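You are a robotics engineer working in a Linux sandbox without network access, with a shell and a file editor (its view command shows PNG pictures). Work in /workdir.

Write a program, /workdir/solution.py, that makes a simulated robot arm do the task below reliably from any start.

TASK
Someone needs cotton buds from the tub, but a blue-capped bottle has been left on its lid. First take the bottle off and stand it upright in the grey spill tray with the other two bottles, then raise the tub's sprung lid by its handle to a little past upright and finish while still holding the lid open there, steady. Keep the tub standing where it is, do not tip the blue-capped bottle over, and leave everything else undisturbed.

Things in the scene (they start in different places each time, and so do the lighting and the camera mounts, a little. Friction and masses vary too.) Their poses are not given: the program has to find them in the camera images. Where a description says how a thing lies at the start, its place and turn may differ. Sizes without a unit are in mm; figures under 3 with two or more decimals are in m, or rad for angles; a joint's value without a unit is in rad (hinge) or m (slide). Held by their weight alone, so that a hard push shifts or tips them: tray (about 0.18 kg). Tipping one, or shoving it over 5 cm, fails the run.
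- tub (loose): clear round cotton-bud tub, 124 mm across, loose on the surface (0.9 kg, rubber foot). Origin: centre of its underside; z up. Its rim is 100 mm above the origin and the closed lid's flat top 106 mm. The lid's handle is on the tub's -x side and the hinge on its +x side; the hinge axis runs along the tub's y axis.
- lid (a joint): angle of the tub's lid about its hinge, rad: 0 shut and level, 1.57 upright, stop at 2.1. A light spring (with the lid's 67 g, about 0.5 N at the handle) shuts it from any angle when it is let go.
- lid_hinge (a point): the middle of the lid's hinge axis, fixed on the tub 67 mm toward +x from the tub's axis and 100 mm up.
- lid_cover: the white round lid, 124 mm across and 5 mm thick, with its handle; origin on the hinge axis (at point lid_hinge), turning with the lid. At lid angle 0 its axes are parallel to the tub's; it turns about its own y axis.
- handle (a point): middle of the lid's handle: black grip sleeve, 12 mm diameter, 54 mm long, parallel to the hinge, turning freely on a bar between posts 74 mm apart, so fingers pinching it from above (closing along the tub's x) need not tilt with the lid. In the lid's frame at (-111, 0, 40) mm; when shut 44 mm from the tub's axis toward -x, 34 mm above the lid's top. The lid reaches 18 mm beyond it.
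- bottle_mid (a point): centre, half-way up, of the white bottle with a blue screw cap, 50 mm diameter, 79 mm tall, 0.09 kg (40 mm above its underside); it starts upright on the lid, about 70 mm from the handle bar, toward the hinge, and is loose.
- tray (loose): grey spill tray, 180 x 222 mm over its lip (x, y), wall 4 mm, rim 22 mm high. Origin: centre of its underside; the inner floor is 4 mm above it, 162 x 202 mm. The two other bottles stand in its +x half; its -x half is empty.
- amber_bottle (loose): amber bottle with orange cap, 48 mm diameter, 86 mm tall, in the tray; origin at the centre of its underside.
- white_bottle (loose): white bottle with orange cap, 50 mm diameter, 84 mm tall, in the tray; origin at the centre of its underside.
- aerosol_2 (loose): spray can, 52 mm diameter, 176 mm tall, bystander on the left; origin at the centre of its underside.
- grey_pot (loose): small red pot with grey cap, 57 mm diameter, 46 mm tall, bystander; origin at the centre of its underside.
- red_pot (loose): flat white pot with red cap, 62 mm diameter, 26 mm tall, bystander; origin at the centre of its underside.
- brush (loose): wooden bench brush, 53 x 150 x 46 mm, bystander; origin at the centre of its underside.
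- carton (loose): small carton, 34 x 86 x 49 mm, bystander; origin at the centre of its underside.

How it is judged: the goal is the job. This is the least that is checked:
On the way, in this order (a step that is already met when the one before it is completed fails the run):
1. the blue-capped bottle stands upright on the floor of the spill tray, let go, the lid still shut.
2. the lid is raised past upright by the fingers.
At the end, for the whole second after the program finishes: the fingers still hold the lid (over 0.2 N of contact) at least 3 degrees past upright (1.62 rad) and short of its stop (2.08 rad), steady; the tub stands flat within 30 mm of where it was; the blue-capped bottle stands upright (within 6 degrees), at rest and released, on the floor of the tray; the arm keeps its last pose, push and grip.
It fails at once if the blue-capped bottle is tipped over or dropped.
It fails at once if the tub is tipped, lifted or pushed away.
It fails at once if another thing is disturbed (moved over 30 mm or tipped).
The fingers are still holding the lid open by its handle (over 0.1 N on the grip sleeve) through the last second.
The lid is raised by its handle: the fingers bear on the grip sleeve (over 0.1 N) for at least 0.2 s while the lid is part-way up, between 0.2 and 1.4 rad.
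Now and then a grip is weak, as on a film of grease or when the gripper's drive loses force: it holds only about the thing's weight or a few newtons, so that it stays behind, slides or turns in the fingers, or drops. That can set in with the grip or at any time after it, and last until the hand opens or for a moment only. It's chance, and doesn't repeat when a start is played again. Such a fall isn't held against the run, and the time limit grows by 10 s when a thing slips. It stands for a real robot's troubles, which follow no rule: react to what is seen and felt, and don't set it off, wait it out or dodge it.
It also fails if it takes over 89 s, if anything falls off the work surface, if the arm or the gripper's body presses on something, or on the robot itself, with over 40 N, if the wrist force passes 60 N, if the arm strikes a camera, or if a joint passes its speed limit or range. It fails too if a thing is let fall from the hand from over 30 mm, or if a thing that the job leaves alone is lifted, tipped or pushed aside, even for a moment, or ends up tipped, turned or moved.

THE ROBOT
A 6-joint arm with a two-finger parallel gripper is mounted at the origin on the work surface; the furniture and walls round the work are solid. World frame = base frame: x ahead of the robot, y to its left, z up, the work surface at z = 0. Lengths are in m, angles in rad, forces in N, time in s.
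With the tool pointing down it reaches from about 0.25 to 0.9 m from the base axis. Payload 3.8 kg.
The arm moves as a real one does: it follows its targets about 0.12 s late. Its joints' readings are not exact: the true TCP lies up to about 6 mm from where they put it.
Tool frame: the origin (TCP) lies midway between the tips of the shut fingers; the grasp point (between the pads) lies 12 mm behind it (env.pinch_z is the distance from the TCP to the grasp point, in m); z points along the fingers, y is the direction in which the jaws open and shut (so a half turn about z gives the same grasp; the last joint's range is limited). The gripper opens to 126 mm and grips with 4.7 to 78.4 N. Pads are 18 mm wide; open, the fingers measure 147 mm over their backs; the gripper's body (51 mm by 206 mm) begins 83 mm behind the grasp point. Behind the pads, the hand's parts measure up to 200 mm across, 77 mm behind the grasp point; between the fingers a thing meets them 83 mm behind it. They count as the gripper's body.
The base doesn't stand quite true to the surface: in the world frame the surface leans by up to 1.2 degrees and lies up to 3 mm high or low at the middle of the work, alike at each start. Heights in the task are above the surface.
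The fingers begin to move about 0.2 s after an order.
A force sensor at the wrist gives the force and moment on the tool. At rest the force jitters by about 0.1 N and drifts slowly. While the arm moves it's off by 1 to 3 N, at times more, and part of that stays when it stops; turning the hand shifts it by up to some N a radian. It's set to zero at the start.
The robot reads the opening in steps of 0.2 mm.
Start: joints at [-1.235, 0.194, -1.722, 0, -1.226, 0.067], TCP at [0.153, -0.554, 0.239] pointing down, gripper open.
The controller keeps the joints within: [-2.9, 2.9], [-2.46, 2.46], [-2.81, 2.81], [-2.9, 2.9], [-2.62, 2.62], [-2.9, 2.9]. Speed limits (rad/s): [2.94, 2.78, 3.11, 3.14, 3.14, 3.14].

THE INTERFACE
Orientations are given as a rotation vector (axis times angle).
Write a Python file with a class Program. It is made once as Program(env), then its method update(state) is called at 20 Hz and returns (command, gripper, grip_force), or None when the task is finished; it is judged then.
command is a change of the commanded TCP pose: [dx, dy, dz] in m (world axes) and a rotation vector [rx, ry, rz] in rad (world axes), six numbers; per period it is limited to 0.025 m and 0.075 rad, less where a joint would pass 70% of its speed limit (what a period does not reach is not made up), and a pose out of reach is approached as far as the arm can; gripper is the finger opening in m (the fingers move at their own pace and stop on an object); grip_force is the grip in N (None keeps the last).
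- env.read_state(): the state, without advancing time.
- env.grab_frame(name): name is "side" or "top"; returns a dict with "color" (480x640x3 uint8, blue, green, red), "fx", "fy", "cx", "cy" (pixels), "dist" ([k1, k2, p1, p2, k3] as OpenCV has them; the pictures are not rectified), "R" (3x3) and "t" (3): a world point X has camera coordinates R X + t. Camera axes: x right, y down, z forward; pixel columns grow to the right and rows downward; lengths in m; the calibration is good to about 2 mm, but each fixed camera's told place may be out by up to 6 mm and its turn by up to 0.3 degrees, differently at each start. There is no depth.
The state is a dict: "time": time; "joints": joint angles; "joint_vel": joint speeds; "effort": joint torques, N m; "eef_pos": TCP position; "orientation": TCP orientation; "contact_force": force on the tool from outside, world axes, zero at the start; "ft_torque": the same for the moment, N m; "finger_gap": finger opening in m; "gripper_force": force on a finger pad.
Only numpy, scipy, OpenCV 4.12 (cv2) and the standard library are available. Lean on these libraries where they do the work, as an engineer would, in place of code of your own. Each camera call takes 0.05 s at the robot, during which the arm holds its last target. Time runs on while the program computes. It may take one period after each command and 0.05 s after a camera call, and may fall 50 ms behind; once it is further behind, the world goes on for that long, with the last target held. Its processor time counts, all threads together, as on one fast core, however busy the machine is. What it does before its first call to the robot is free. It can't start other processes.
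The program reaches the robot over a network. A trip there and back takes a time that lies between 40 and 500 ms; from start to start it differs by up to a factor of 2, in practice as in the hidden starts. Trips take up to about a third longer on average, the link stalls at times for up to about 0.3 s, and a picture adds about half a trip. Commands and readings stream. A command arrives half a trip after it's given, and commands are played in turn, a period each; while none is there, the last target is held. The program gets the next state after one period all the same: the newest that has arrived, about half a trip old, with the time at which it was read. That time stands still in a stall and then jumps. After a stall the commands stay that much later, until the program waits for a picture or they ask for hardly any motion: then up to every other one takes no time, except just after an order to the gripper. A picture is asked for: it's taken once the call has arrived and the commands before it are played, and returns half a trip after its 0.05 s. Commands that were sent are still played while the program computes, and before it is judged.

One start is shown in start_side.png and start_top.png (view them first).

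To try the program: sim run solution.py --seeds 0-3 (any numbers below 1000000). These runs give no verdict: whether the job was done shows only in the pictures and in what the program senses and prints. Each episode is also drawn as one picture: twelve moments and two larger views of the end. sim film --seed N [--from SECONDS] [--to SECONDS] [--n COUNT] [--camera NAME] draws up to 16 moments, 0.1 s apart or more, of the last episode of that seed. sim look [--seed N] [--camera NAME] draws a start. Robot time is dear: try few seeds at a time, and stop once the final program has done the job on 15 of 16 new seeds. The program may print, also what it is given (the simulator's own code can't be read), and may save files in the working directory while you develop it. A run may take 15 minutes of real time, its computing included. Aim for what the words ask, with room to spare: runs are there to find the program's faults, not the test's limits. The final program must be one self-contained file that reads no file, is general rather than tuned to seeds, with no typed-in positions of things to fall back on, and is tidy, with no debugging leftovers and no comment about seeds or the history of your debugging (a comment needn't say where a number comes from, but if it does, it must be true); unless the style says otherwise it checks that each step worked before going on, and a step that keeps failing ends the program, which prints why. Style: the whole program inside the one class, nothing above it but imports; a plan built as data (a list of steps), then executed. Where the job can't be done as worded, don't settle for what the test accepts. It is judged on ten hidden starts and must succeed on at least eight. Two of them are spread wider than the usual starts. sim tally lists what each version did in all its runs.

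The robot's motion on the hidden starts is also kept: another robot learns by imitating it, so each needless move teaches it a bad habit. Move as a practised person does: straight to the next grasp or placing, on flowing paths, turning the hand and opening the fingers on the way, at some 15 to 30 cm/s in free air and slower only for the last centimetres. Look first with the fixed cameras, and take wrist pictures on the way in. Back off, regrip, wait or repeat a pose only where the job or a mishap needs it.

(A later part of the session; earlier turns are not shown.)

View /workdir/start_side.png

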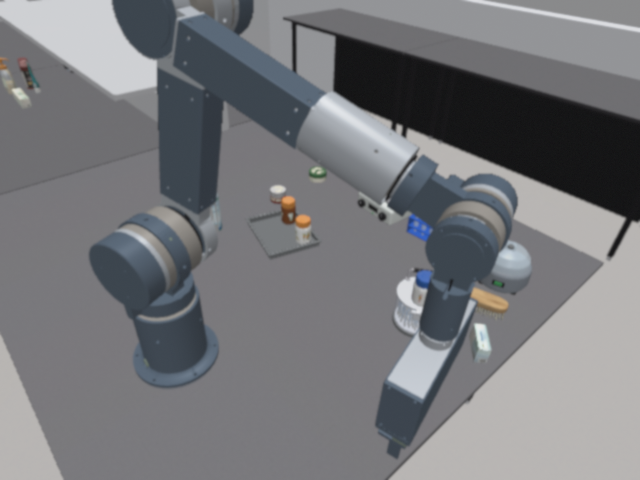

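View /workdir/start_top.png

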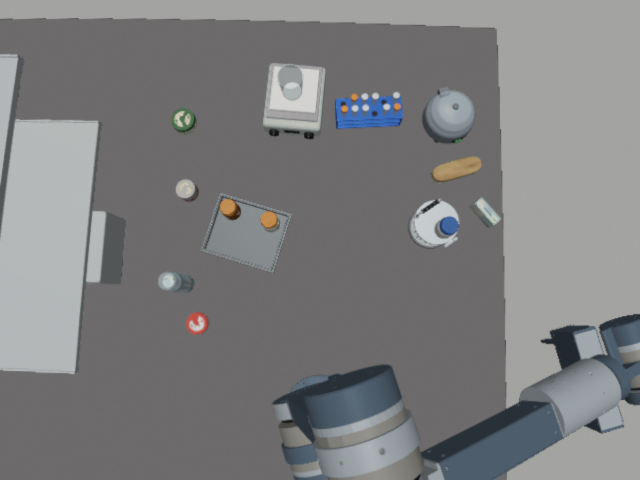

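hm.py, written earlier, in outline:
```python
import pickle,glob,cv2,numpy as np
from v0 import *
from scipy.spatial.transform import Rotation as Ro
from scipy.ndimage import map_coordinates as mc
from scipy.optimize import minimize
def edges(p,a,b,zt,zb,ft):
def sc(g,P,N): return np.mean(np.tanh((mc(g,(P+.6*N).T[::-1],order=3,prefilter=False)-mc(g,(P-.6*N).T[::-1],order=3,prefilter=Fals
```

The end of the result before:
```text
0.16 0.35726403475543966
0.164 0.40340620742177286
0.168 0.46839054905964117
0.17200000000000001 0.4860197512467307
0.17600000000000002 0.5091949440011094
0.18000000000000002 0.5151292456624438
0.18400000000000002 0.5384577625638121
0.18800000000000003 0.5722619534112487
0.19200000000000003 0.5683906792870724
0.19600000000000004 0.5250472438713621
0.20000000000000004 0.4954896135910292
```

```bash
cd /workdir; sed -i '/^best=None/,$d' hm.py; cat > hm2.py <<'E'
from hm import *
for p in pics: shift(p,(.024,.101,.19,.0945,0))
r=minimize(lambda m:-np.mean([shift(p,(m[0]/1e3,m[1]/1e3,m[2]/1e3,m[3]/1e3,0))[1] for p in pics]),[24,101,190,94.5],method='Nelder-Mead',options=dict(xatol=.1,fatol=1e-4,initial_simplex=np.array([24,101,190,94.5])+np.vstack([np.zeros(4),np.eye(4)])));print(r.x,r.fun)
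T=[]
for p in pics:
    m=(*r.x/1e3,0);s,v=shift(p,m);print(s.round(2),round(v,2))
    f=p['side'];st=p['st'];c=proj(f,st['eef_pos']+[0,0,.1])[0].astype(int)-60
    im=cv2.resize(f['color'][c[1]:c[1]+120,c[0]:c[0]+120],None,fx=5,fy=5,interpolation=cv2.INTER_CUBIC)
    R=Ro.from_rotvec(st['orientation']).as_matrix();g=st['finger_gap']/2
    for q in edges(p,*m)[0]+s: cv2.circle(im,tuple(((q-c+.5)*5).astype(int)),1,(0,255,0),-1)
    for q in proj(f,np.array([[a,b,0] for a in(-.009,.009) for b in (-g,g)])@R.T+st['eef_pos'])+s: cv2.circle(im,tuple(((q-c+.5)*5).astype(int)),1,(0,255,255),-1)
    T.append(im)
cv2.imwrite('s.png',np.vstack([np.hstack(T[1:4]),np.hstack([T[6],T[8],T[9]])]))
E
python3 hm2.py
```

View /workdir/s.png

```text
[ 24.66113151  97.3682834  171.96632123  74.88527687] -0.595261809001524
[-0.26 -7.46] 0.59
[-0.26 -7.66] 0.58
[-0.22 -7.48] 0.65
[-0.31 -7.56] 0.65
[ 0.87 -7.48] 0.56
[ 0.84 -7.32] 0.55
[ 1.03 -7.4 ] 0.58
[ 0.77 -7.51] 0.58
[-0.54 -6.01] 0.69
[ 0.08 -6.69] 0.7
[-1.89 -8.67] 0.64
[-3.65 -8.82] 0.61
[ -2.24 -10.47] 0.45
[ -0.86 -11.88] 0.52
```

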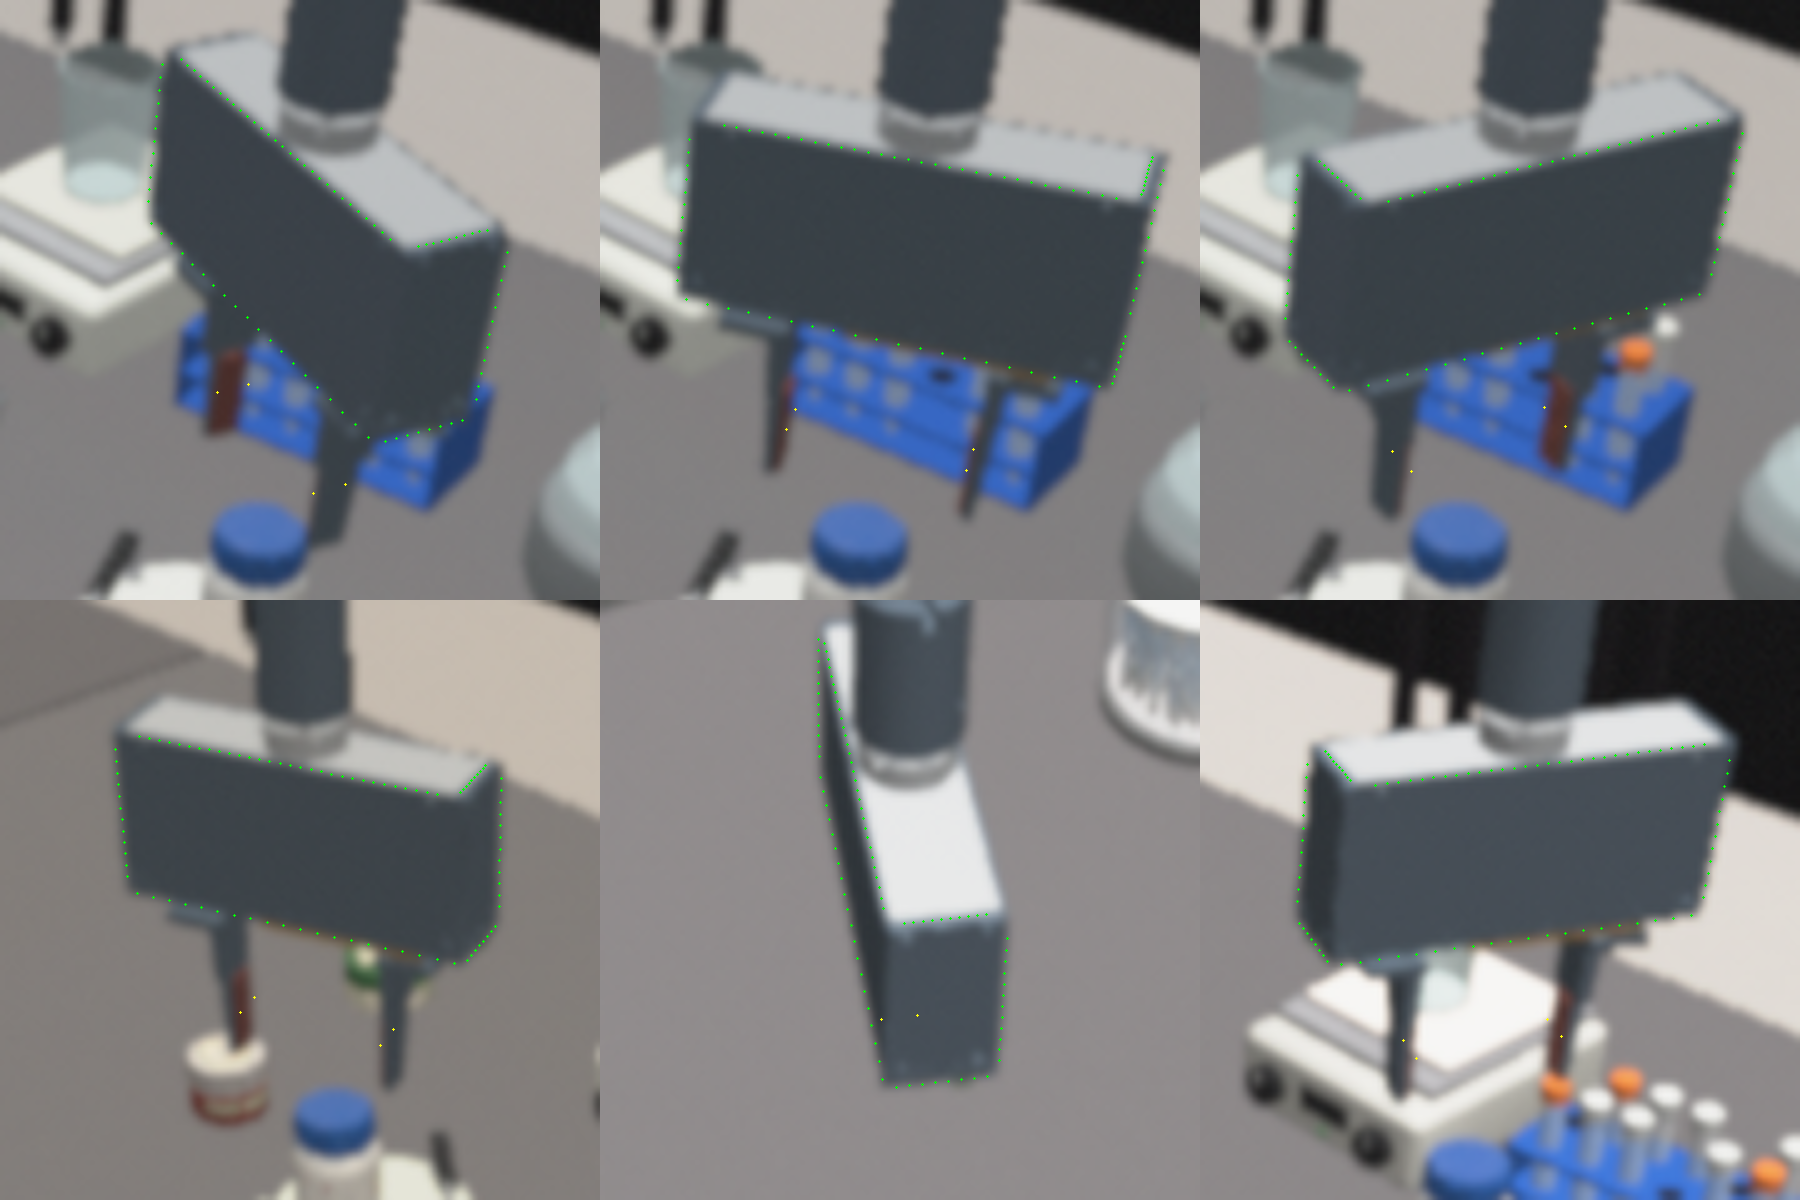

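```bash
cd /workdir; cat > solution.py <<'E'
import cv2
import numpy as np
from scipy.ndimage import map_coordinates
from scipy.optimize import minimize
from scipy.spatial.transform import Rotation


class Program:
    """Stands the blue-capped bottle in the spill tray, then opens the tub's lid and holds it.

    All geometry is in the bench frame: the base frame levelled to the work surface.
    A hand pose is (x, y, z, tilt x, tilt y, yaw); the jaws close across the yaw direction.
    The top camera gives the layout. The side camera, trued on the hand itself, gives the
    last millimetres.
    """

    class Fault(Exception):
        """A step did not work."""

    PERIOD = 0.05
    TRIES = 4

    # The work surface as this arm reads it, measured by touch: z = z0 + sx * x + sy * y.
    SURFACE = (-0.0084, 0.0187, -0.0105)

    # The hand's body and the light plate on top of it: half sizes, and heights over the TCP.
    BODY_HALF, PLATE_HALF = (0.0255, 0.103), (0.0247, 0.0974)
    BODY_LOW, BODY_HIGH = 0.0945, 0.1916

    # The things.
    LID_RADIUS, LID_TOP = 0.062, 0.106
    HINGE = np.array([0.067, 0.0, 0.100])
    HANDLE = np.array([-0.111, 0.0, 0.040])
    SLEEVE_RADIUS, SLEEVE_HALF = 0.006, 0.027
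    BOTTLE_WIDTH, BOTTLE_HEIGHT = 0.050, 0.079
    CAP_RADIUS, CAP_HEIGHT = 0.022, 0.016
    TRAY_HALF, TRAY_FLOOR, TRAY_RIM = (0.086, 0.107), 0.004, 0.022
    ORANGE_CAP_Z = 0.082
    BLUE, ORANGE = ((100, 100, 50), (125, 255, 255)), ((7, 115, 120), (22, 255, 255))

    # The job.
    SPOT_X = -0.035
    BOTTLE_TIPS, BOTTLE_GAP, BOTTLE_FORCE = 0.030, 0.080, 10.0
    SLEEVE_TIPS, SLEEVE_GAP, SLEEVE_FORCE = 0.016, 0.040, 5.0
    LID_OPEN = 1.78

    # Motion: speeds, the length that a radian of turn counts for, and the smoothing window.
    FAST, NEAR, CREEP = 0.28, 0.12, 0.025
    TURN_LENGTH = 0.22
    BLEND = np.hanning(13)[1:-1] / np.hanning(13).sum()

    def __init__(self, env):
        self.env = env
        z0, sx, sy = self.SURFACE
        self.bench = Rotation.align_vectors([[-sx, -sy, 1.0]], [[0.0, 0.0, 1.0]])[0]
        self.bench_origin = np.array([0.0, 0.0, z0])
        self.state = self.pose = self.gap = None
        self.force = self.BOTTLE_FORCE
        self.last_step = np.zeros(6)
        self.tub = self.bottle = self.spot = self.spot_yaw = self.top_error = None

        # name, action, and what follows a fault: a remedy (or None) and the step to resume at.
        self.plan = [
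            ("survey", self.survey, None, "survey"),
            ("reach bottle", self.reach_bottle, None, "reach bottle"),
            ("grip bottle", self.grip_bottle, self.find_bottle, "reach bottle"),
            ("carry bottle", self.carry_bottle, self.find_bottle, "reach bottle"),
            ("release bottle", self.release_bottle, None, "release bottle"),
            ("reach handle", self.reach_handle, None, "reach handle"),
            ("check bottle", self.check_bottle, self.find_bottle, "reach bottle"),
            ("grip handle", self.grip_handle, self.find_handle, "grip handle"),
            ("raise lid", self.raise_lid, self.find_handle, "grip handle"),
            ("hold lid", self.hold_lid, self.find_handle, "grip handle"),
        ]
        self.runner = self.execute()

    # ---------------------------------------------------------------- running the plan

    def update(self, state):
        self.state = state
        if self.pose is None:
            self.pose, self.gap = self.read_pose(), state["finger_gap"]
        target = next(self.runner, None)
        if target is None:
            return None
        shift = self.bench.apply(target[:3] - self.pose[:3])
        turn = self.bench.apply((self.attitude(target) * self.attitude(self.pose).inv()).as_rotvec())
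        self.last_step, self.pose = target - self.pose, target.copy()
        return np.r_[shift, turn], self.gap, self.force

    def execute(self):
        """Runs the plan, yielding one target pose per period."""
        names = [step[0] for step in self.plan]
        faults = dict.fromkeys(names, 0)
        index = 0
        while index < len(self.plan):
            name, action, remedy, resume = self.plan[index]
            try:
                yield from action()
                index += 1
                continue
            except self.Fault as fault:
                faults[name] += 1
                print(f"{self.state['time']:.1f} s, {name}: {fault}")
            yield from self.brake()
            if faults[name] == self.TRIES:
                print(f"Stopped: '{name}' failed {self.TRIES} times.")
                return
            try:
                yield from remedy() if remedy else ()
            except self.Fault as fault:
                print(f"Stopped: cannot recover, {fault}.")
                return
            index = names.index(resume)
        print("Done: the bottle stands in the tray and the lid is held open.")

    def require(self, condition, otherwise):
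        if not condition:
            raise self.Fault(otherwise)

    # ---------------------------------------------------------------- the steps

    def survey(self):
        yield self.pose
        top = self.picture("top")
        self.tub, self.bottle = self.locate_tub_and_bottle(top)
        self.spot, self.spot_yaw = self.locate_spot(top)

    def reach_bottle(self):
        """Stops just over the bottle, where one side picture shows both hand and tub."""
        yaw = self.pick_yaw()
        self.gap, self.force = self.BOTTLE_GAP, self.BOTTLE_FORCE
        yield from self.move([(self.down(self.bottle, self.BOTTLE_HEIGHT + 0.035, yaw), self.FAST)])
        side = yield from self.look_from_side()
        tub = self.refine_tub(side, self.bottle)
        shift = np.r_[tub[:2] - self.tub[:2], 0.0]
        self.tub, self.bottle, self.spot = tub, self.bottle + shift, self.spot + shift

    def grip_bottle(self):
        yaw = self.pose[5]
        yield from self.move([(self.down(self.bottle, self.BOTTLE_HEIGHT + 0.015, yaw), self.NEAR),
                              (self.down(self.bottle, self.BOTTLE_TIPS, yaw), self.NEAR)])
        yield from self.close_fingers()
        self.require(abs(self.state["finger_gap"] - self.BOTTLE_WIDTH) < 0.006, "the fingers missed it")

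    def carry_bottle(self):
        yaw = self.nearest(self.spot_yaw, self.pose[5])
        tips = self.BOTTLE_TIPS
        yield from self.move([(self.down(self.bottle, tips + 0.080, self.pose[5]), 0.2),
                              (self.down(self.spot, tips + 0.140, yaw), self.FAST),
                              (self.down(self.spot, tips + 0.012, yaw), 0.2),
                              (self.down(self.spot, tips, yaw), self.CREEP * 2)], self.watch_bottle)

    def watch_bottle(self):
        self.require(self.state["finger_gap"] > 0.03, "the bottle slipped from the fingers")

    def release_bottle(self):
        self.gap = self.BOTTLE_GAP
        yield from self.wait_for(lambda: self.state["finger_gap"] > self.BOTTLE_WIDTH + 0.008,
                                 "the fingers did not open")

    def reach_handle(self):
        handle, yaw = self.handle_at(0.0), self.nearest(self.tub[2] + np.pi / 2, self.pose[5])
        self.force = self.SLEEVE_FORCE
        yield from self.move([(self.down(self.spot, 0.15, self.pose[5]), self.FAST),
                              (self.down(handle, 0.05, yaw), self.FAST, self.SLEEVE_GAP),
                              (self.down(handle, -self.SLEEVE_TIPS, yaw), self.NEAR)])

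    def check_bottle(self):
        yield self.pose
        self.picture("side")

    def grip_handle(self):
        yield from self.close_fingers()
        self.watch_handle()

    def raise_lid(self):
        start = self.pose.copy()
        arc = [start + np.r_[self.handle_at(angle) - self.handle_at(0.0), 0, 0, 0]
               for angle in np.linspace(0.0, self.LID_OPEN, 40)[1:]]
        yield from self.move([(pose, self.NEAR) for pose in arc], self.watch_handle)

    def watch_handle(self):
        self.require(abs(self.state["finger_gap"] - 2 * self.SLEEVE_RADIUS) < 0.004,
                     "the handle is not between the fingers")

    def hold_lid(self):
        yield from self.follow([self.pose] * 14, self.watch_handle)

    def find_bottle(self):
        self.require(False, "todo")
        yield

    def find_handle(self):
        self.require(False, "todo")
        yield

    # ---------------------------------------------------------------- geometry

    @staticmethod
    def attitude(pose):
        return Rotation.from_rotvec([pose[3], pose[4], 0.0]) * Rotation.from_euler("xz", [np.pi, pose[5]])

    @staticmethod
    def down(point, height, yaw):
        """The pose that points straight down with the fingertips at a height over a point."""
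        return np.array([point[0], point[1], point[2] + height, 0.0, 0.0, yaw])

    @staticmethod
    def nearest(yaw, to):
        """The same grasp as yaw, by half turns, that is nearest to another yaw."""
        return yaw + np.pi * np.round((to - yaw) / np.pi)

    def read_pose(self):
        attitude = self.bench.inv() * Rotation.from_rotvec(self.state["orientation"])
        tilt = Rotation.align_vectors([attitude.apply([0, 0, 1])], [[0, 0, -1]])[0]
        x_axis = (tilt.inv() * attitude).apply([1, 0, 0])
        yaw = np.arctan2(x_axis[1], x_axis[0])
        return np.r_[self.bench.inv().apply(self.state["eef_pos"] - self.bench_origin),
                     tilt.as_rotvec()[:2], yaw if self.pose is None else self.nearest(yaw, self.pose[5])]

    @staticmethod
    def from_tub(tub, points):
        """Bench coordinates of points given in the frame of a tub at (x, y, yaw)."""
        return Rotation.from_rotvec([0.0, 0.0, tub[2]]).apply(points) + [tub[0], tub[1], 0.0]

    def handle_at(self, angle):
        return self.from_tub(self.tub, self.HINGE + Rotation.from_rotvec([0, angle, 0]).apply(self.HANDLE))

    def pick_yaw(self):
        """The yaw nearest to the one for setting down that keeps the fingers clear of the handle."""
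        wanted = self.nearest(self.spot_yaw, np.arctan2(self.bottle[1], self.bottle[0]))
        clear = self.nearest(self.tub[2], wanted)
        return clear + np.clip(wanted - clear, -0.8, 0.8)

    # ---------------------------------------------------------------- motion

    def move(self, legs, watch=None):
        """Flows through legs of (pose, speed[, finger gap]), rounding the corners in time."""
        poses = np.array([self.pose] + [leg[0] for leg in legs])
        steps = np.diff(poses, axis=0)
        lengths = np.maximum(np.linalg.norm(steps[:, :3], axis=1),
                             np.linalg.norm(steps[:, 3:], axis=1) * self.TURN_LENGTH)
        knots = np.r_[0.0, np.cumsum(lengths / [leg[1] for leg in legs] / self.PERIOD + 1e-6)]
        half = len(self.BLEND) // 2
        ticks = np.arange(1 - 2 * half, np.ceil(knots[-1]) + 2 * half + 1)
        path = np.transpose([np.convolve(np.interp(ticks, knots, column), self.BLEND, "valid")
                             for column in poses.T])
        gaps = {int(knot) + 2 * half: leg[2] for knot, leg in zip(knots, legs) if len(leg) > 2}
        for tick, pose in enumerate(path):
            self.gap = gaps.get(tick, self.gap)
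            yield from self.follow([pose], watch)

    @staticmethod
    def follow(path, watch=None):
        for pose in path:
            yield pose
            if watch:
                watch()

    def brake(self):
        step = self.last_step
        for share in (0.8, 0.6, 0.4, 0.2, 0.0):
            yield self.pose + share * step

    def wait_for(self, condition, otherwise, patience=3.0):
        deadline = self.state["time"] + patience
        while not condition():
            self.require(self.state["time"] < deadline, otherwise)
            yield self.pose

    def close_fingers(self):
        """Closes until the fingers have moved and come to rest."""
        readings = {}

        def stopped():
            readings[self.state["time"]] = self.state["finger_gap"]
            recent = list(readings.values())[-3:]
            return len(recent) == 3 and np.ptp(recent) < 0.0005 and recent[-1] < opening - 0.004

        opening, self.gap = self.gap, 0.0
        yield from self.wait_for(stopped, "the fingers did not close")

    # ---------------------------------------------------------------- cameras

    def picture(self, name):
        """A picture, with its camera's pose in the bench frame."""
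        frame = self.env.grab_frame(name)
        self.state = self.env.read_state()
        rotation = frame["R"] @ self.bench.as_matrix()
        offset = frame["t"] + frame["R"] @ self.bench_origin
        color = frame["color"].astype(np.float32)
        return {"color": frame["color"], "grey": color.mean(axis=2), "blue": color[..., 0] - color[..., 2],
                "K": np.array([[frame["fx"], 0, frame["cx"]], [0, frame["fy"], frame["cy"]], [0, 0, 1]]),
                "dist": frame["dist"], "R": rotation, "t": offset, "eye": -rotation.T @ offset}

    def look_from_side(self):
        """A side picture of the resting hand, with the calibration shifted to agree with the arm."""
        yield from self.follow([self.pose] * 2)
        side = self.picture("side")
        self.pose[:3] = self.read_pose()[:3]
        edges = self.hand_edges(side, self.read_pose())
        shift, contrast = self.best_shift(side["grey"], edges, 9)
        self.require(contrast > 0.25, "the hand is not seen from the side")
        side["K"][:2, 2] += shift
        return side

    @staticmethod
    def project(view, points):
        points = np.ascontiguousarray(points, float).reshape(-1, 3)
        return cv2.projectPoints(points, view["R"], view["t"], view["K"], view["dist"])[0].reshape(-1, 2)

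    @staticmethod
    def at_height(view, pixel, height):
        ideal = cv2.undistortPoints(np.array([[pixel]], float), view["K"], view["dist"]).ravel()
        ray = view["R"].T @ np.r_[ideal, 1.0]
        return view["eye"] + ray * (height - view["eye"][2]) / ray[2]

    def plan_view(self, view, centre, half, cell):
        """The grey picture resampled on a level square about a point; rows run along x."""
        span = np.linspace(-half, half, 9)
        grid = np.stack(np.meshgrid(span, span, [0.0], indexing="ij"), axis=-1).reshape(-1, 3)
        cells = np.float32((grid[:, 1::-1] + half) / cell)
        warp = cv2.findHomography(cells, self.project(view, centre + grid))[0]
        size = int(round(2 * half / cell)) + 1
        return cv2.warpPerspective(view["grey"], warp, (size, size), flags=cv2.INTER_LINEAR | cv2.WARP_INVERSE_MAP)

    def caps(self, view, hues, height):
        """Places of the round blobs of a colour that are the size of a bottle cap at a height."""
        mask = cv2.inRange(cv2.cvtColor(view["color"], cv2.COLOR_BGR2HSV), *hues)
        _, _, stats, centres = cv2.connectedComponentsWithStats(mask)
        found = []
        for (_, _, width, depth, area), centre in zip(stats[1:], centres[1:]):
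            point = self.at_height(view, centre, height)
            scale = np.linalg.norm(point - view["eye"]) / view["K"][0, 0]
            if 0.032 < min(width, depth) * scale and max(width, depth) * scale < 0.066 and area > 0.55 * width * depth:
                found.append(point)
        return found

    # ---------------------------------------------------------------- fitting outlines

    def edge(self, view, points, bright):
        """Pixels of a 3-D curve, and unit normals that point to the side where `bright` lies."""
        pixels = self.project(view, points)
        normals = np.gradient(pixels, axis=0)[:, ::-1] * [-1, 1]
        normals /= np.linalg.norm(normals, axis=1, keepdims=True)
        side = np.sum(normals * (self.project(view, bright) - pixels), axis=1, keepdims=True)
        return np.hstack([pixels, normals * np.sign(side)])

    @staticmethod
    def contrast(image, edges, shifts=np.zeros(2)):
        """How well edges, moved by each of some shifts, lie on steps in the image (-1 to 1)."""
        pixels = edges[:, :2] + np.asarray(shifts, float)[..., None, :]
        bright, dark = (map_coordinates(image, np.moveaxis(pixels + sign * edges[:, 2:], -1, 0)[::-1],
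                                        order=2, prefilter=False) for sign in (0.6, -0.6))
        return np.tanh((bright - dark) / 50.0).mean(axis=-1)

    @staticmethod
    def climb(score, start, steps):
        """The local maximum of a score, and its value."""
        simplex = np.vstack([np.zeros(len(steps)), np.eye(len(steps))])
        best = minimize(lambda u: -score(start + u * steps), simplex[0], method="Nelder-Mead",
                        options={"initial_simplex": simplex, "xatol": 0.03, "fatol": 1.0})
        return start + best.x * steps, -best.fun

    def best_shift(self, image, edges, reach):
        """The shift in pixels, up to about `reach`, that fits edges best, and their contrast there."""
        grid = np.mgrid[-reach:reach + 1, -reach:reach + 1].reshape(2, -1).T
        start = grid[np.argmax(self.contrast(image, edges[::2], grid))]
        return self.climb(lambda shift: self.contrast(image, edges, shift), start, np.array([0.5, 0.5]))

    def hand_edges(self, view, pose):
        """The near edges of the hand's light top plate and of its dark body."""
        attitude = self.attitude(pose)
        eye = attitude.inv().apply(view["eye"] - pose[:3])
        (a, b), (pa, pb) = np.sign(eye[:2]) * self.BODY_HALF, np.sign(eye[:2]) * self.PLATE_HALF
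        low, high = -self.BODY_LOW, -self.BODY_HIGH
        lines = [((pa, -0.9 * pb, high), (pa, 0.9 * pb, high), 30, 1),
                 ((-0.7 * pa, pb, high), (0.7 * pa, pb, high), 10, 1),
                 ((a, -b, low - 0.01), (a, -b, high + 0.01), 12, -1),
                 ((-a, b, low - 0.01), (-a, b, high + 0.01), 12, -1),
                 ((a, -0.9 * b, low), (a, 0.9 * b, low), 20, -1),
                 ((-0.8 * a, b, low), (0.8 * a, b, low), 8, -1)]
        edges = []
        for start, end, count, sign in lines:
            inside = (0.0, 0.0, high if sign > 0 else (low + high) / 2)
            line = self.edge(view, pose[:3] + attitude.apply(np.linspace(start, end, count)),
                             pose[:3] + attitude.apply(inside))
            edges.append(line * [1, 1, sign, sign])
        return np.vstack(edges)

    def disc_edges(self, view, centre, radius, count):
        angles = np.linspace(0.0, 2 * np.pi, count, endpoint=False)
        return self.edge(view, centre + radius * np.c_[np.cos(angles), np.sin(angles), 0 * angles], centre)

    def cap_edges(self, view, base):
        """The outline of the cap of the bottle standing on a point."""
        upper, lower = (self.disc_edges(view, base + [0, 0, self.BOTTLE_HEIGHT - drop], self.CAP_RADIUS, 32)
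                        for drop in (0.0, self.CAP_HEIGHT))
        inner = np.sum((lower[:, :2] - upper[:, :2]) * upper[:, 2:], axis=1, keepdims=True) > 0
        return np.where(inner, upper, lower)

    def lid_edges(self, view, tub):
        return self.disc_edges(view, np.r_[tub[:2], self.LID_TOP], self.LID_RADIUS, 72)

    def sleeve_edges(self, view, tub):
        """The outline of the black sleeve on the shut lid."""
        middle = self.from_tub(tub, self.HINGE + self.HANDLE)
        along = np.array([-np.sin(tub[2]), np.cos(tub[2]), 0.0])
        across = np.cross(along, view["eye"] - middle)
        across *= self.SLEEVE_RADIUS / np.linalg.norm(across)
        along *= self.SLEEVE_HALF
        lines = [np.linspace(side - 0.9 * along, side + 0.9 * along, 18) for side in (across, -across)]
        lines += [np.linspace(end - 0.6 * across, end + 0.6 * across, 4) for end in (along, -along)]
        return np.vstack([self.edge(view, middle + line, middle) for line in lines]) * [1, 1, -1, -1]

    def fit_tub(self, view, tub, bottle):
        """The tub's (x, y, yaw) from the lid's rim and the sleeve, where the bottle does not hide them."""
        outline = np.vstack([self.disc_edges(view, bottle + [0, 0, z], self.BOTTLE_WIDTH / 2 + 0.004, 16)
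                             for z in (0.0, self.BOTTLE_HEIGHT)])
        hull = cv2.convexHull(np.float32(outline[:, :2]))

        def edges(pose):
            return np.vstack([self.lid_edges(view, pose), self.sleeve_edges(view, pose)])

        seen = np.array([cv2.pointPolygonTest(hull, tuple(p), False) < 0 for p in edges(tub)[:, :2]])
        return self.climb(lambda pose: self.contrast(view["grey"], edges(pose)[seen]),
                          tub, np.array([0.001, 0.001, 0.02]))

    # ---------------------------------------------------------------- finding the things

    def locate_tub_and_bottle(self, top):
        """The tub's (x, y, yaw) and the bottle's base: a blue cap over a white disc with a sleeve."""
        best = (0.3, None, None)
        for cap in self.caps(top, self.BLUE, self.LID_TOP + self.BOTTLE_HEIGHT - self.CAP_HEIGHT / 2):
            bottle = np.r_[cap[:2], self.LID_TOP]
            shift, _ = self.best_shift(top["blue"], self.cap_edges(top, bottle), 1)
            bottle[:2] = self.at_height(top, self.project(top, cap)[0] + shift, cap[2])[:2]
            shift, _ = self.best_shift(top["grey"], self.lid_edges(top, bottle), 16)
            centre = self.at_height(top, self.project(top, bottle)[0] + shift, self.LID_TOP)
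            tub = max((np.r_[centre[:2], yaw] for yaw in np.arange(-np.pi, np.pi, 0.08)),
                      key=lambda pose: self.contrast(top["grey"], self.sleeve_edges(top, pose)))
            tub, contrast = self.fit_tub(top, tub, bottle)
            if contrast > best[0]:
                best = (contrast, tub, bottle)
        self.require(best[1] is not None, "no tub with a blue-capped bottle on it is seen")
        return best[1:]

    def refine_tub(self, side, bottle):
        """The tub's (x, y, yaw) as the arm reads it, from a side picture trued on the hand."""
        edges = np.vstack([self.lid_edges(side, self.tub), self.sleeve_edges(side, self.tub)])
        shift, _ = self.best_shift(side["grey"], edges, 8)
        lid = np.r_[self.tub[:2], self.LID_TOP]
        moved = self.at_height(side, self.project(side, lid)[0] + shift, self.LID_TOP) - lid
        tub, contrast = self.fit_tub(side, self.tub + moved, bottle + moved)
        self.require(contrast > 0.25, "the tub is not seen from the side")
        return np.r_[tub[:2], (tub[2] + self.tub[2]) / 2]

    def locate_spot(self, top):
        """The place for the bottle in the tray's empty half, and the direction of the tray's x axis."""
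        caps = self.caps(top, self.ORANGE, self.ORANGE_CAP_Z)
        pairs = [(a + b) / 2 for i, a in enumerate(caps) for b in caps[:i] if np.linalg.norm(a - b) < 0.18]
        half, reach, cell = 0.24, 0.15, 0.003
        size = int(round(2 * reach / cell)) + 1
        best = (0.25, None, None, None)
        for middle in pairs:
            grey = self.plan_view(top, np.r_[middle[:2], self.TRAY_RIM], half, cell)
            ridges = cv2.morphologyEx(grey, cv2.MORPH_GRADIENT, np.ones((3, 3), np.uint8)).clip(0, 20)
            for yaw in np.arange(0.0, np.pi, 0.05):
                box = ((reach / cell, reach / cell), tuple(2 * np.array(self.TRAY_HALF[::-1]) / cell), -np.degrees(yaw))
                rim = cv2.polylines(np.zeros((size, size), np.float32), [np.int32(cv2.boxPoints(box) * 16)],
                                    True, 1.0, 3, shift=4)
                _, match, _, (column, row) = cv2.minMaxLoc(cv2.matchTemplate(ridges, rim, cv2.TM_CCOEFF_NORMED))
                if match > best[0]:
                    best = (match, middle[:2] + np.array([row, column]) * cell + reach - half, yaw, middle[:2])
        match, centre, yaw, middle = best
        self.require(centre is not None, "no tray with two orange-capped bottles is seen")
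        axis = np.array([np.cos(yaw), np.sin(yaw)])
        axis *= np.sign(axis @ (middle - centre))
        return np.r_[centre + self.SPOT_X * axis, self.TRAY_FLOOR], np.arctan2(axis[1], axis[0])
E
cat > off.py <<'E'
import pickle,glob,cv2,numpy as np,time,sys
from solution import Program
np.set_printoptions(precision=4,suppress=True,linewidth=200)
class Env:
    def grab_frame(s,n): return s.d[n]
    def read_state(s): return s.d['st']
def draw(P,v,E,c,h=50,k=5):
    c=P.project(v,c)[0].astype(int)-h
    im=cv2.resize(cv2.getRectSubPix(v['color'],(2*h,2*h),(c[0]+h-.5,c[1]+h-.5)),None,fx=k,fy=k,interpolation=cv2.INTER_CUBIC)
    for q in E: cv2.circle(im,tuple(((q[:2]-c+.5)*k).astype(int)),1,(0,0,255),-1)
    return im
def mk():
    e=Env();P=Program(e);cl=P.climb;P.sc=[]
    def climb(*a):
        r=cl(*a);P.sc.append(round(float(r[1]),2));return r
    P.climb=climb;return e,P
if __name__=='__main__':
  T=[]
  for fn in sorted(glob.glob('data/[qr]_*.pkl')):
    pics=pickle.load(open(fn,'rb'))['pics'];e,P=mk();e.d=pics[0];P.state=e.d['st'];P.pose=P.read_pose()
    t=time.process_time();list(P.survey());print(fn,P.tub,P.bottle,P.spot,P.spot_yaw,P.sc,round(time.process_time()-t,3))
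    v=P.picture('top');row=[draw(P,v,np.vstack([P.lid_edges(v,P.tub),P.sleeve_edges(v,P.tub),P.cap_edges(v,P.bottle)]),np.r_[P.tub[:2],.12],32,6)]
    for p in pics[1:] if 'q_' in fn else pics[2:]:
        e.d=p;P.sc=[];t=time.process_time();g=P.look_from_side()
        try:
            while 1: next(g)
        except StopIteration as x: v=x.value
        tub=P.refine_tub(v,P.bottle);t=time.process_time()-t;b=P.bottle+np.r_[tub[:2]-P.tub[:2],0]
        s,_=P.best_shift(v['blue'],P.cap_edges(v,b),2)
        print('   shift',(tub-P.tub)[:2]*1e3,'dyaw deg',round(np.degrees(tub[2]-P.tub[2])*2,2),'cap px',s.round(2),P.sc,round(t,3))
    ps=P.read_pose();g=P.state['finger_gap']/2
    tips=P.project(v,ps[:3]+P.attitude(ps).apply([[a,c,0] for a in(-.009,.009) for c in(-g,g)]))
    row.append(draw(P,v,np.vstack([P.lid_edges(v,tub)[:,:2],P.sleeve_edges(v,tub)[:,:2],P.cap_edges(v,b)[:,:2],tips]),np.r_[tub[:2],.17],48,8))
    row[0]=cv2.resize(row[0],(384,384));row[1]=cv2.resize(row[1],(600,600),interpolation=cv2.INTER_AREA);row[0]=cv2.copyMakeBorder(row[0],0,0,108,108,0)
    T.append(np.vstack(row))
  cv2.imwrite('s.png',np.hstack(T[:3]));cv2.imwrite('t.png',np.hstack(T[3:]))
E
OMP_NUM_THREADS=1 python3 off.py
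```

View /workdir/s.png

```text
data/q_0.pkl [ 0.54   -0.249  -1.2203] [ 0.5541 -0.2743  0.106 ] [0.5974 0.1326 0.004 ] 0.15000000000000002 [0.78, 0.48, 0.71] 0.887
   shift [-11.9387  -7.3116] dyaw deg -1.78 cap px [-0.15  0.66] [0.52, 0.51, 0.53, 0.46] 0.893
   shift [-13.0477  -7.2013] dyaw deg -1.67 cap px [-0.06  0.6 ] [0.47, 0.51, 0.53, 0.58] 0.295
   shift [-12.6238  -7.818 ] dyaw deg -1.75 cap px [-0.06  0.62] [0.54, 0.51, 0.53, 0.58] 0.232
   shift [-13.0319  -7.4189] dyaw deg -1.67 cap px [-0.03  0.65] [0.55, 0.51, 0.53, 0.58] 0.192
data/q_1.pkl [0.5204 0.1183 2.4613] [0.5021 0.1284 0.106 ] [ 0.4689 -0.1243  0.004 ] -0.04159265358979315 [0.8, 0.54, 0.66] 0.537
   shift [ -5.1726 -18.893 ] dyaw deg 2.13 cap px [0.31 0.04] [0.48, 0.5, 0.52, 0.62] 0.256
   shift [ -4.6634 -17.904 ] dyaw deg 1.97 cap px [0.34 0.09] [0.48, 0.5, 0.52, 0.52] 0.201
   shift [ -5.4553 -18.9788] dyaw deg 2.27 cap px [0.31 0.04] [0.49, 0.5, 0.52, 0.62] 0.271
   shift [ -5.6573 -19.2884] dyaw deg 2.09 cap px [0.31 0.08] [0.5, 0.5, 0.52, 0.62] 0.372
data/r_1799217047035906860.pkl [ 0.6317 -0.1176  0.2204] [ 0.6501 -0.1247  0.106 ] [0.4721 0.3013 0.004 ] -0.24159265358979287 [0.68, 0.56, 0.72] 1.323
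   shift [-15.7486 -13.9205] dyaw deg 1.65 cap px [-0.5   0.57] [0.6, 0.59, 0.72, 0.58] 0.826
data/r_1799217048572576891.pkl [0.4267 0.2266 2.4555] [0.4081 0.2485 0.106 ] [ 0.5061 -0.0979  0.004 ] -0.24159265358979287 [0.74, 0.57, 0.74] 0.624
   shift [ -7.3668 -19.2606] dyaw deg -0.2 cap px [ 0.01 -0.16] [0.53, 0.54, 0.62, 0.56] 0.268
data/r_1799217049552463282.pkl [ 0.4979 -0.2982 -0.7855] [ 0.5217 -0.3155  0.106 ] [0.4671 0.1619 0.004 ] 0.2 [0.76, 0.58, 0.75] 1.099
   shift [-10.2632 -11.6531] dyaw deg 0.33 cap px [-0.32  0.74] [0.46, 0.54, 0.57, 0.54] 0.18
```

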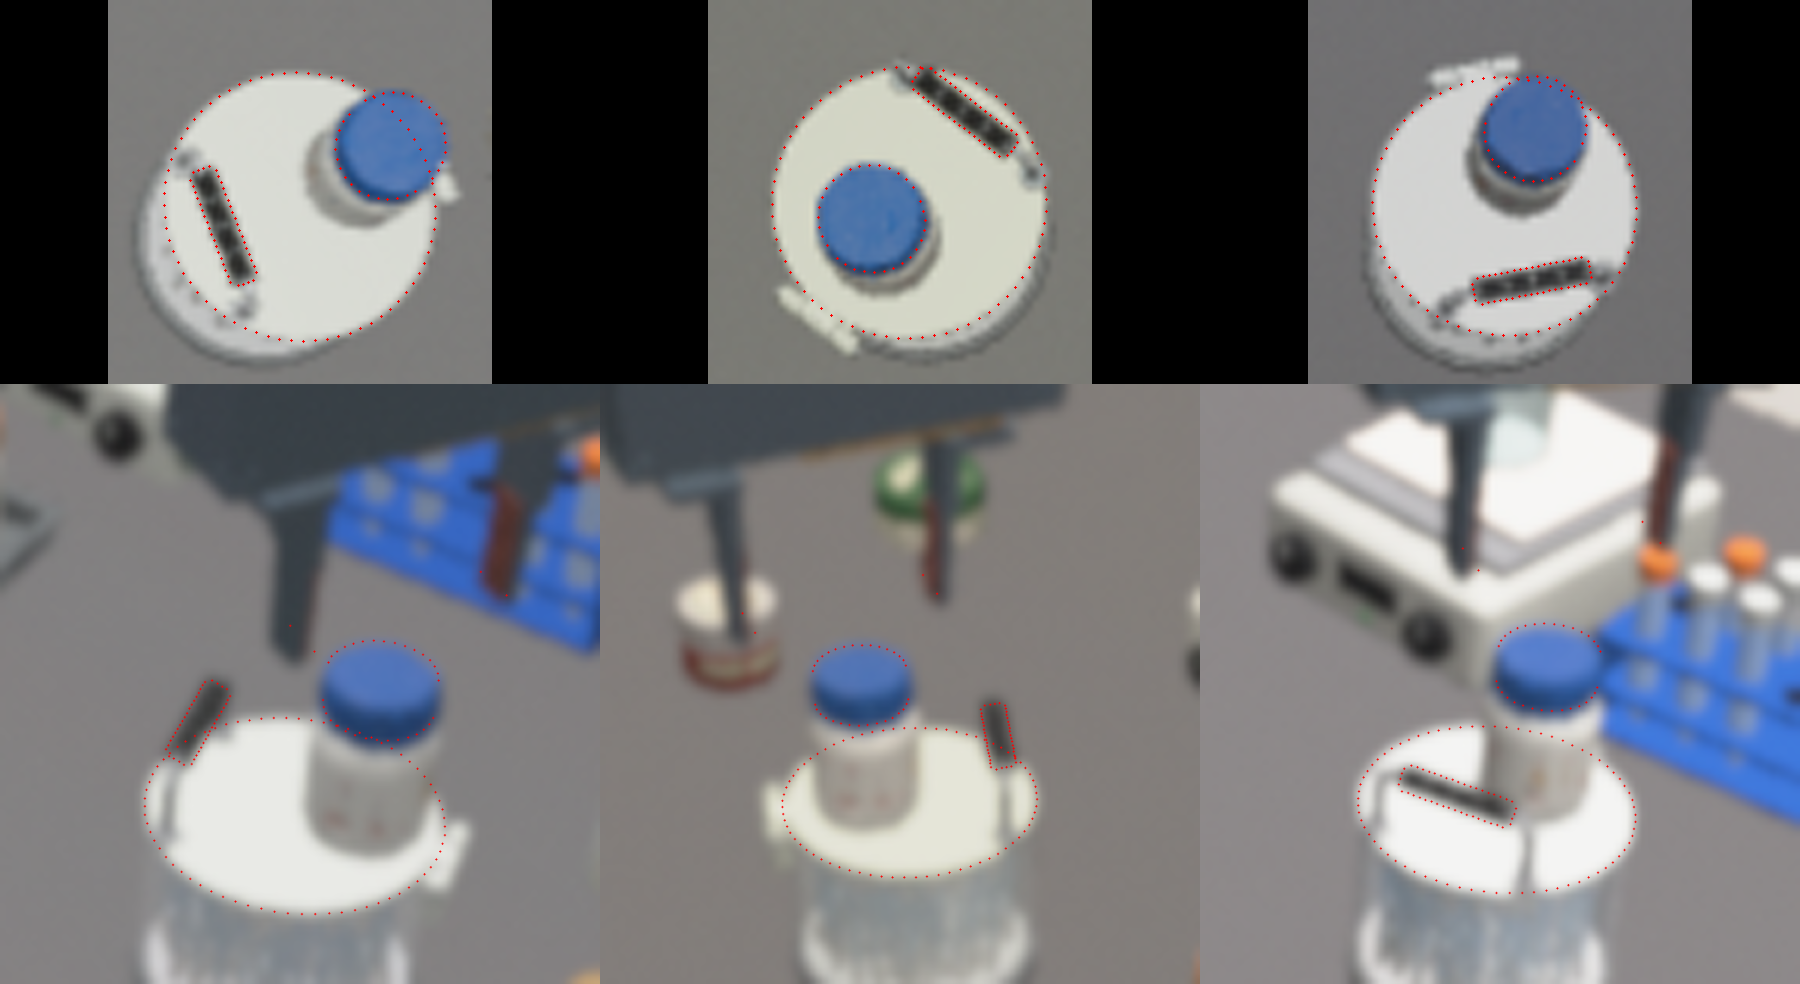

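```bash
cd /workdir; cat > tip.py <<'E'
from off import *
D=[]
for fn in sorted(glob.glob('data/[qr]_*.pkl')):
    pics=pickle.load(open(fn,'rb'))['pics'];e,P=mk()
    for p in pics[1:] if 'q_' in fn else pics[2:]:
        e.d=p;P.state=p['st'];P.pose=P.read_pose();g=P.look_from_side()
        try:
            while 1: next(g)
        except StopIteration as x: v=x.value
        D.append((v,P.read_pose(),P.state['finger_gap']/2))
T=[]
for v,ps,g in D:
    A=P.attitude(ps);eye=A.inv().apply(v['eye']-ps[:3]);sy=-np.sign(eye[1]);sx=np.sign(eye[0])
    W=lambda q: ps[:3]+A.apply(q)
    def E(z,th=.007):
        far=P.edge(v,W(np.linspace([-.007,sy*g,z],[.007,sy*g,z],8)),W([0,sy*g,.05]))
        near=P.edge(v,W(np.linspace([sx*.009,-sy*(g+.001),z],[sx*.009,-sy*(g+.005),z],8)),W([0,-sy*g,.05]))
        return far,near
    zs=np.arange(0,.02,.00025)
    r=[[P.contrast(v['grey'],E(z)[k]) for z in zs] for k in(0,1)]
    print((eye[:2]/np.linalg.norm(eye[:2])).round(2),[(round(zs[np.argmax(x)]*1e3,1),round(max(x),2)) for x in r])
    pts=W([[a,c,z] for a in(-.009,.009) for c in(-g,g) for z in(.0115,)])
    T.append(draw(P,v,P.project(v,pts),W([0,0,-.01]),26,9))
cv2.imwrite('s.png',np.vstack([np.hstack(T[:4]),np.hstack(T[4:8]),np.hstack(T[7:11])]))
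E
python3 tip.py
```

View /workdir/s.png

```text
[0.16 0.99] [(np.float64(6.2), np.float32(0.18)), (np.float64(0.0), np.float32(0.36))]
[-0.6  0.8] [(np.float64(4.0), np.float32(0.45)), (np.float64(4.5), np.float32(0.2))]
[-0.99  0.13] [(np.float64(0.0), np.float32(0.51)), (np.float64(5.8), np.float32(0.34))]
[-0.78 -0.62] [(np.float64(4.5), np.float32(0.36)), (np.float64(3.3), np.float32(0.34))]
[0.48 0.88] [(np.float64(5.8), np.float32(0.44)), (np.float64(0.5), np.float32(0.3))]
[-0.3   0.95] [(np.float64(4.2), np.float32(0.4)), (np.float64(2.3), np.float32(0.35))]
[-0.89  0.45] [(np.float64(3.5), np.float32(0.76)), (np.float64(5.8), np.float32(0.36))]
[-0.95 -0.33] [(np.float64(6.5), np.float32(0.42)), (np.float64(3.0), np.float32(0.16))]
[-0.89 -0.46] [(np.float64(3.5), np.float32(0.7)), (np.float64(1.5), np.float32(0.79))]
[-0.95  0.32] [(np.float64(4.2), np.float32(0.46)), (np.float64(6.5), np.float32(0.35))]
[-0.55 -0.84] [(np.float64(7.2), np.float32(0.34)), (np.float64(5.0), np.float32(0.29))]
```

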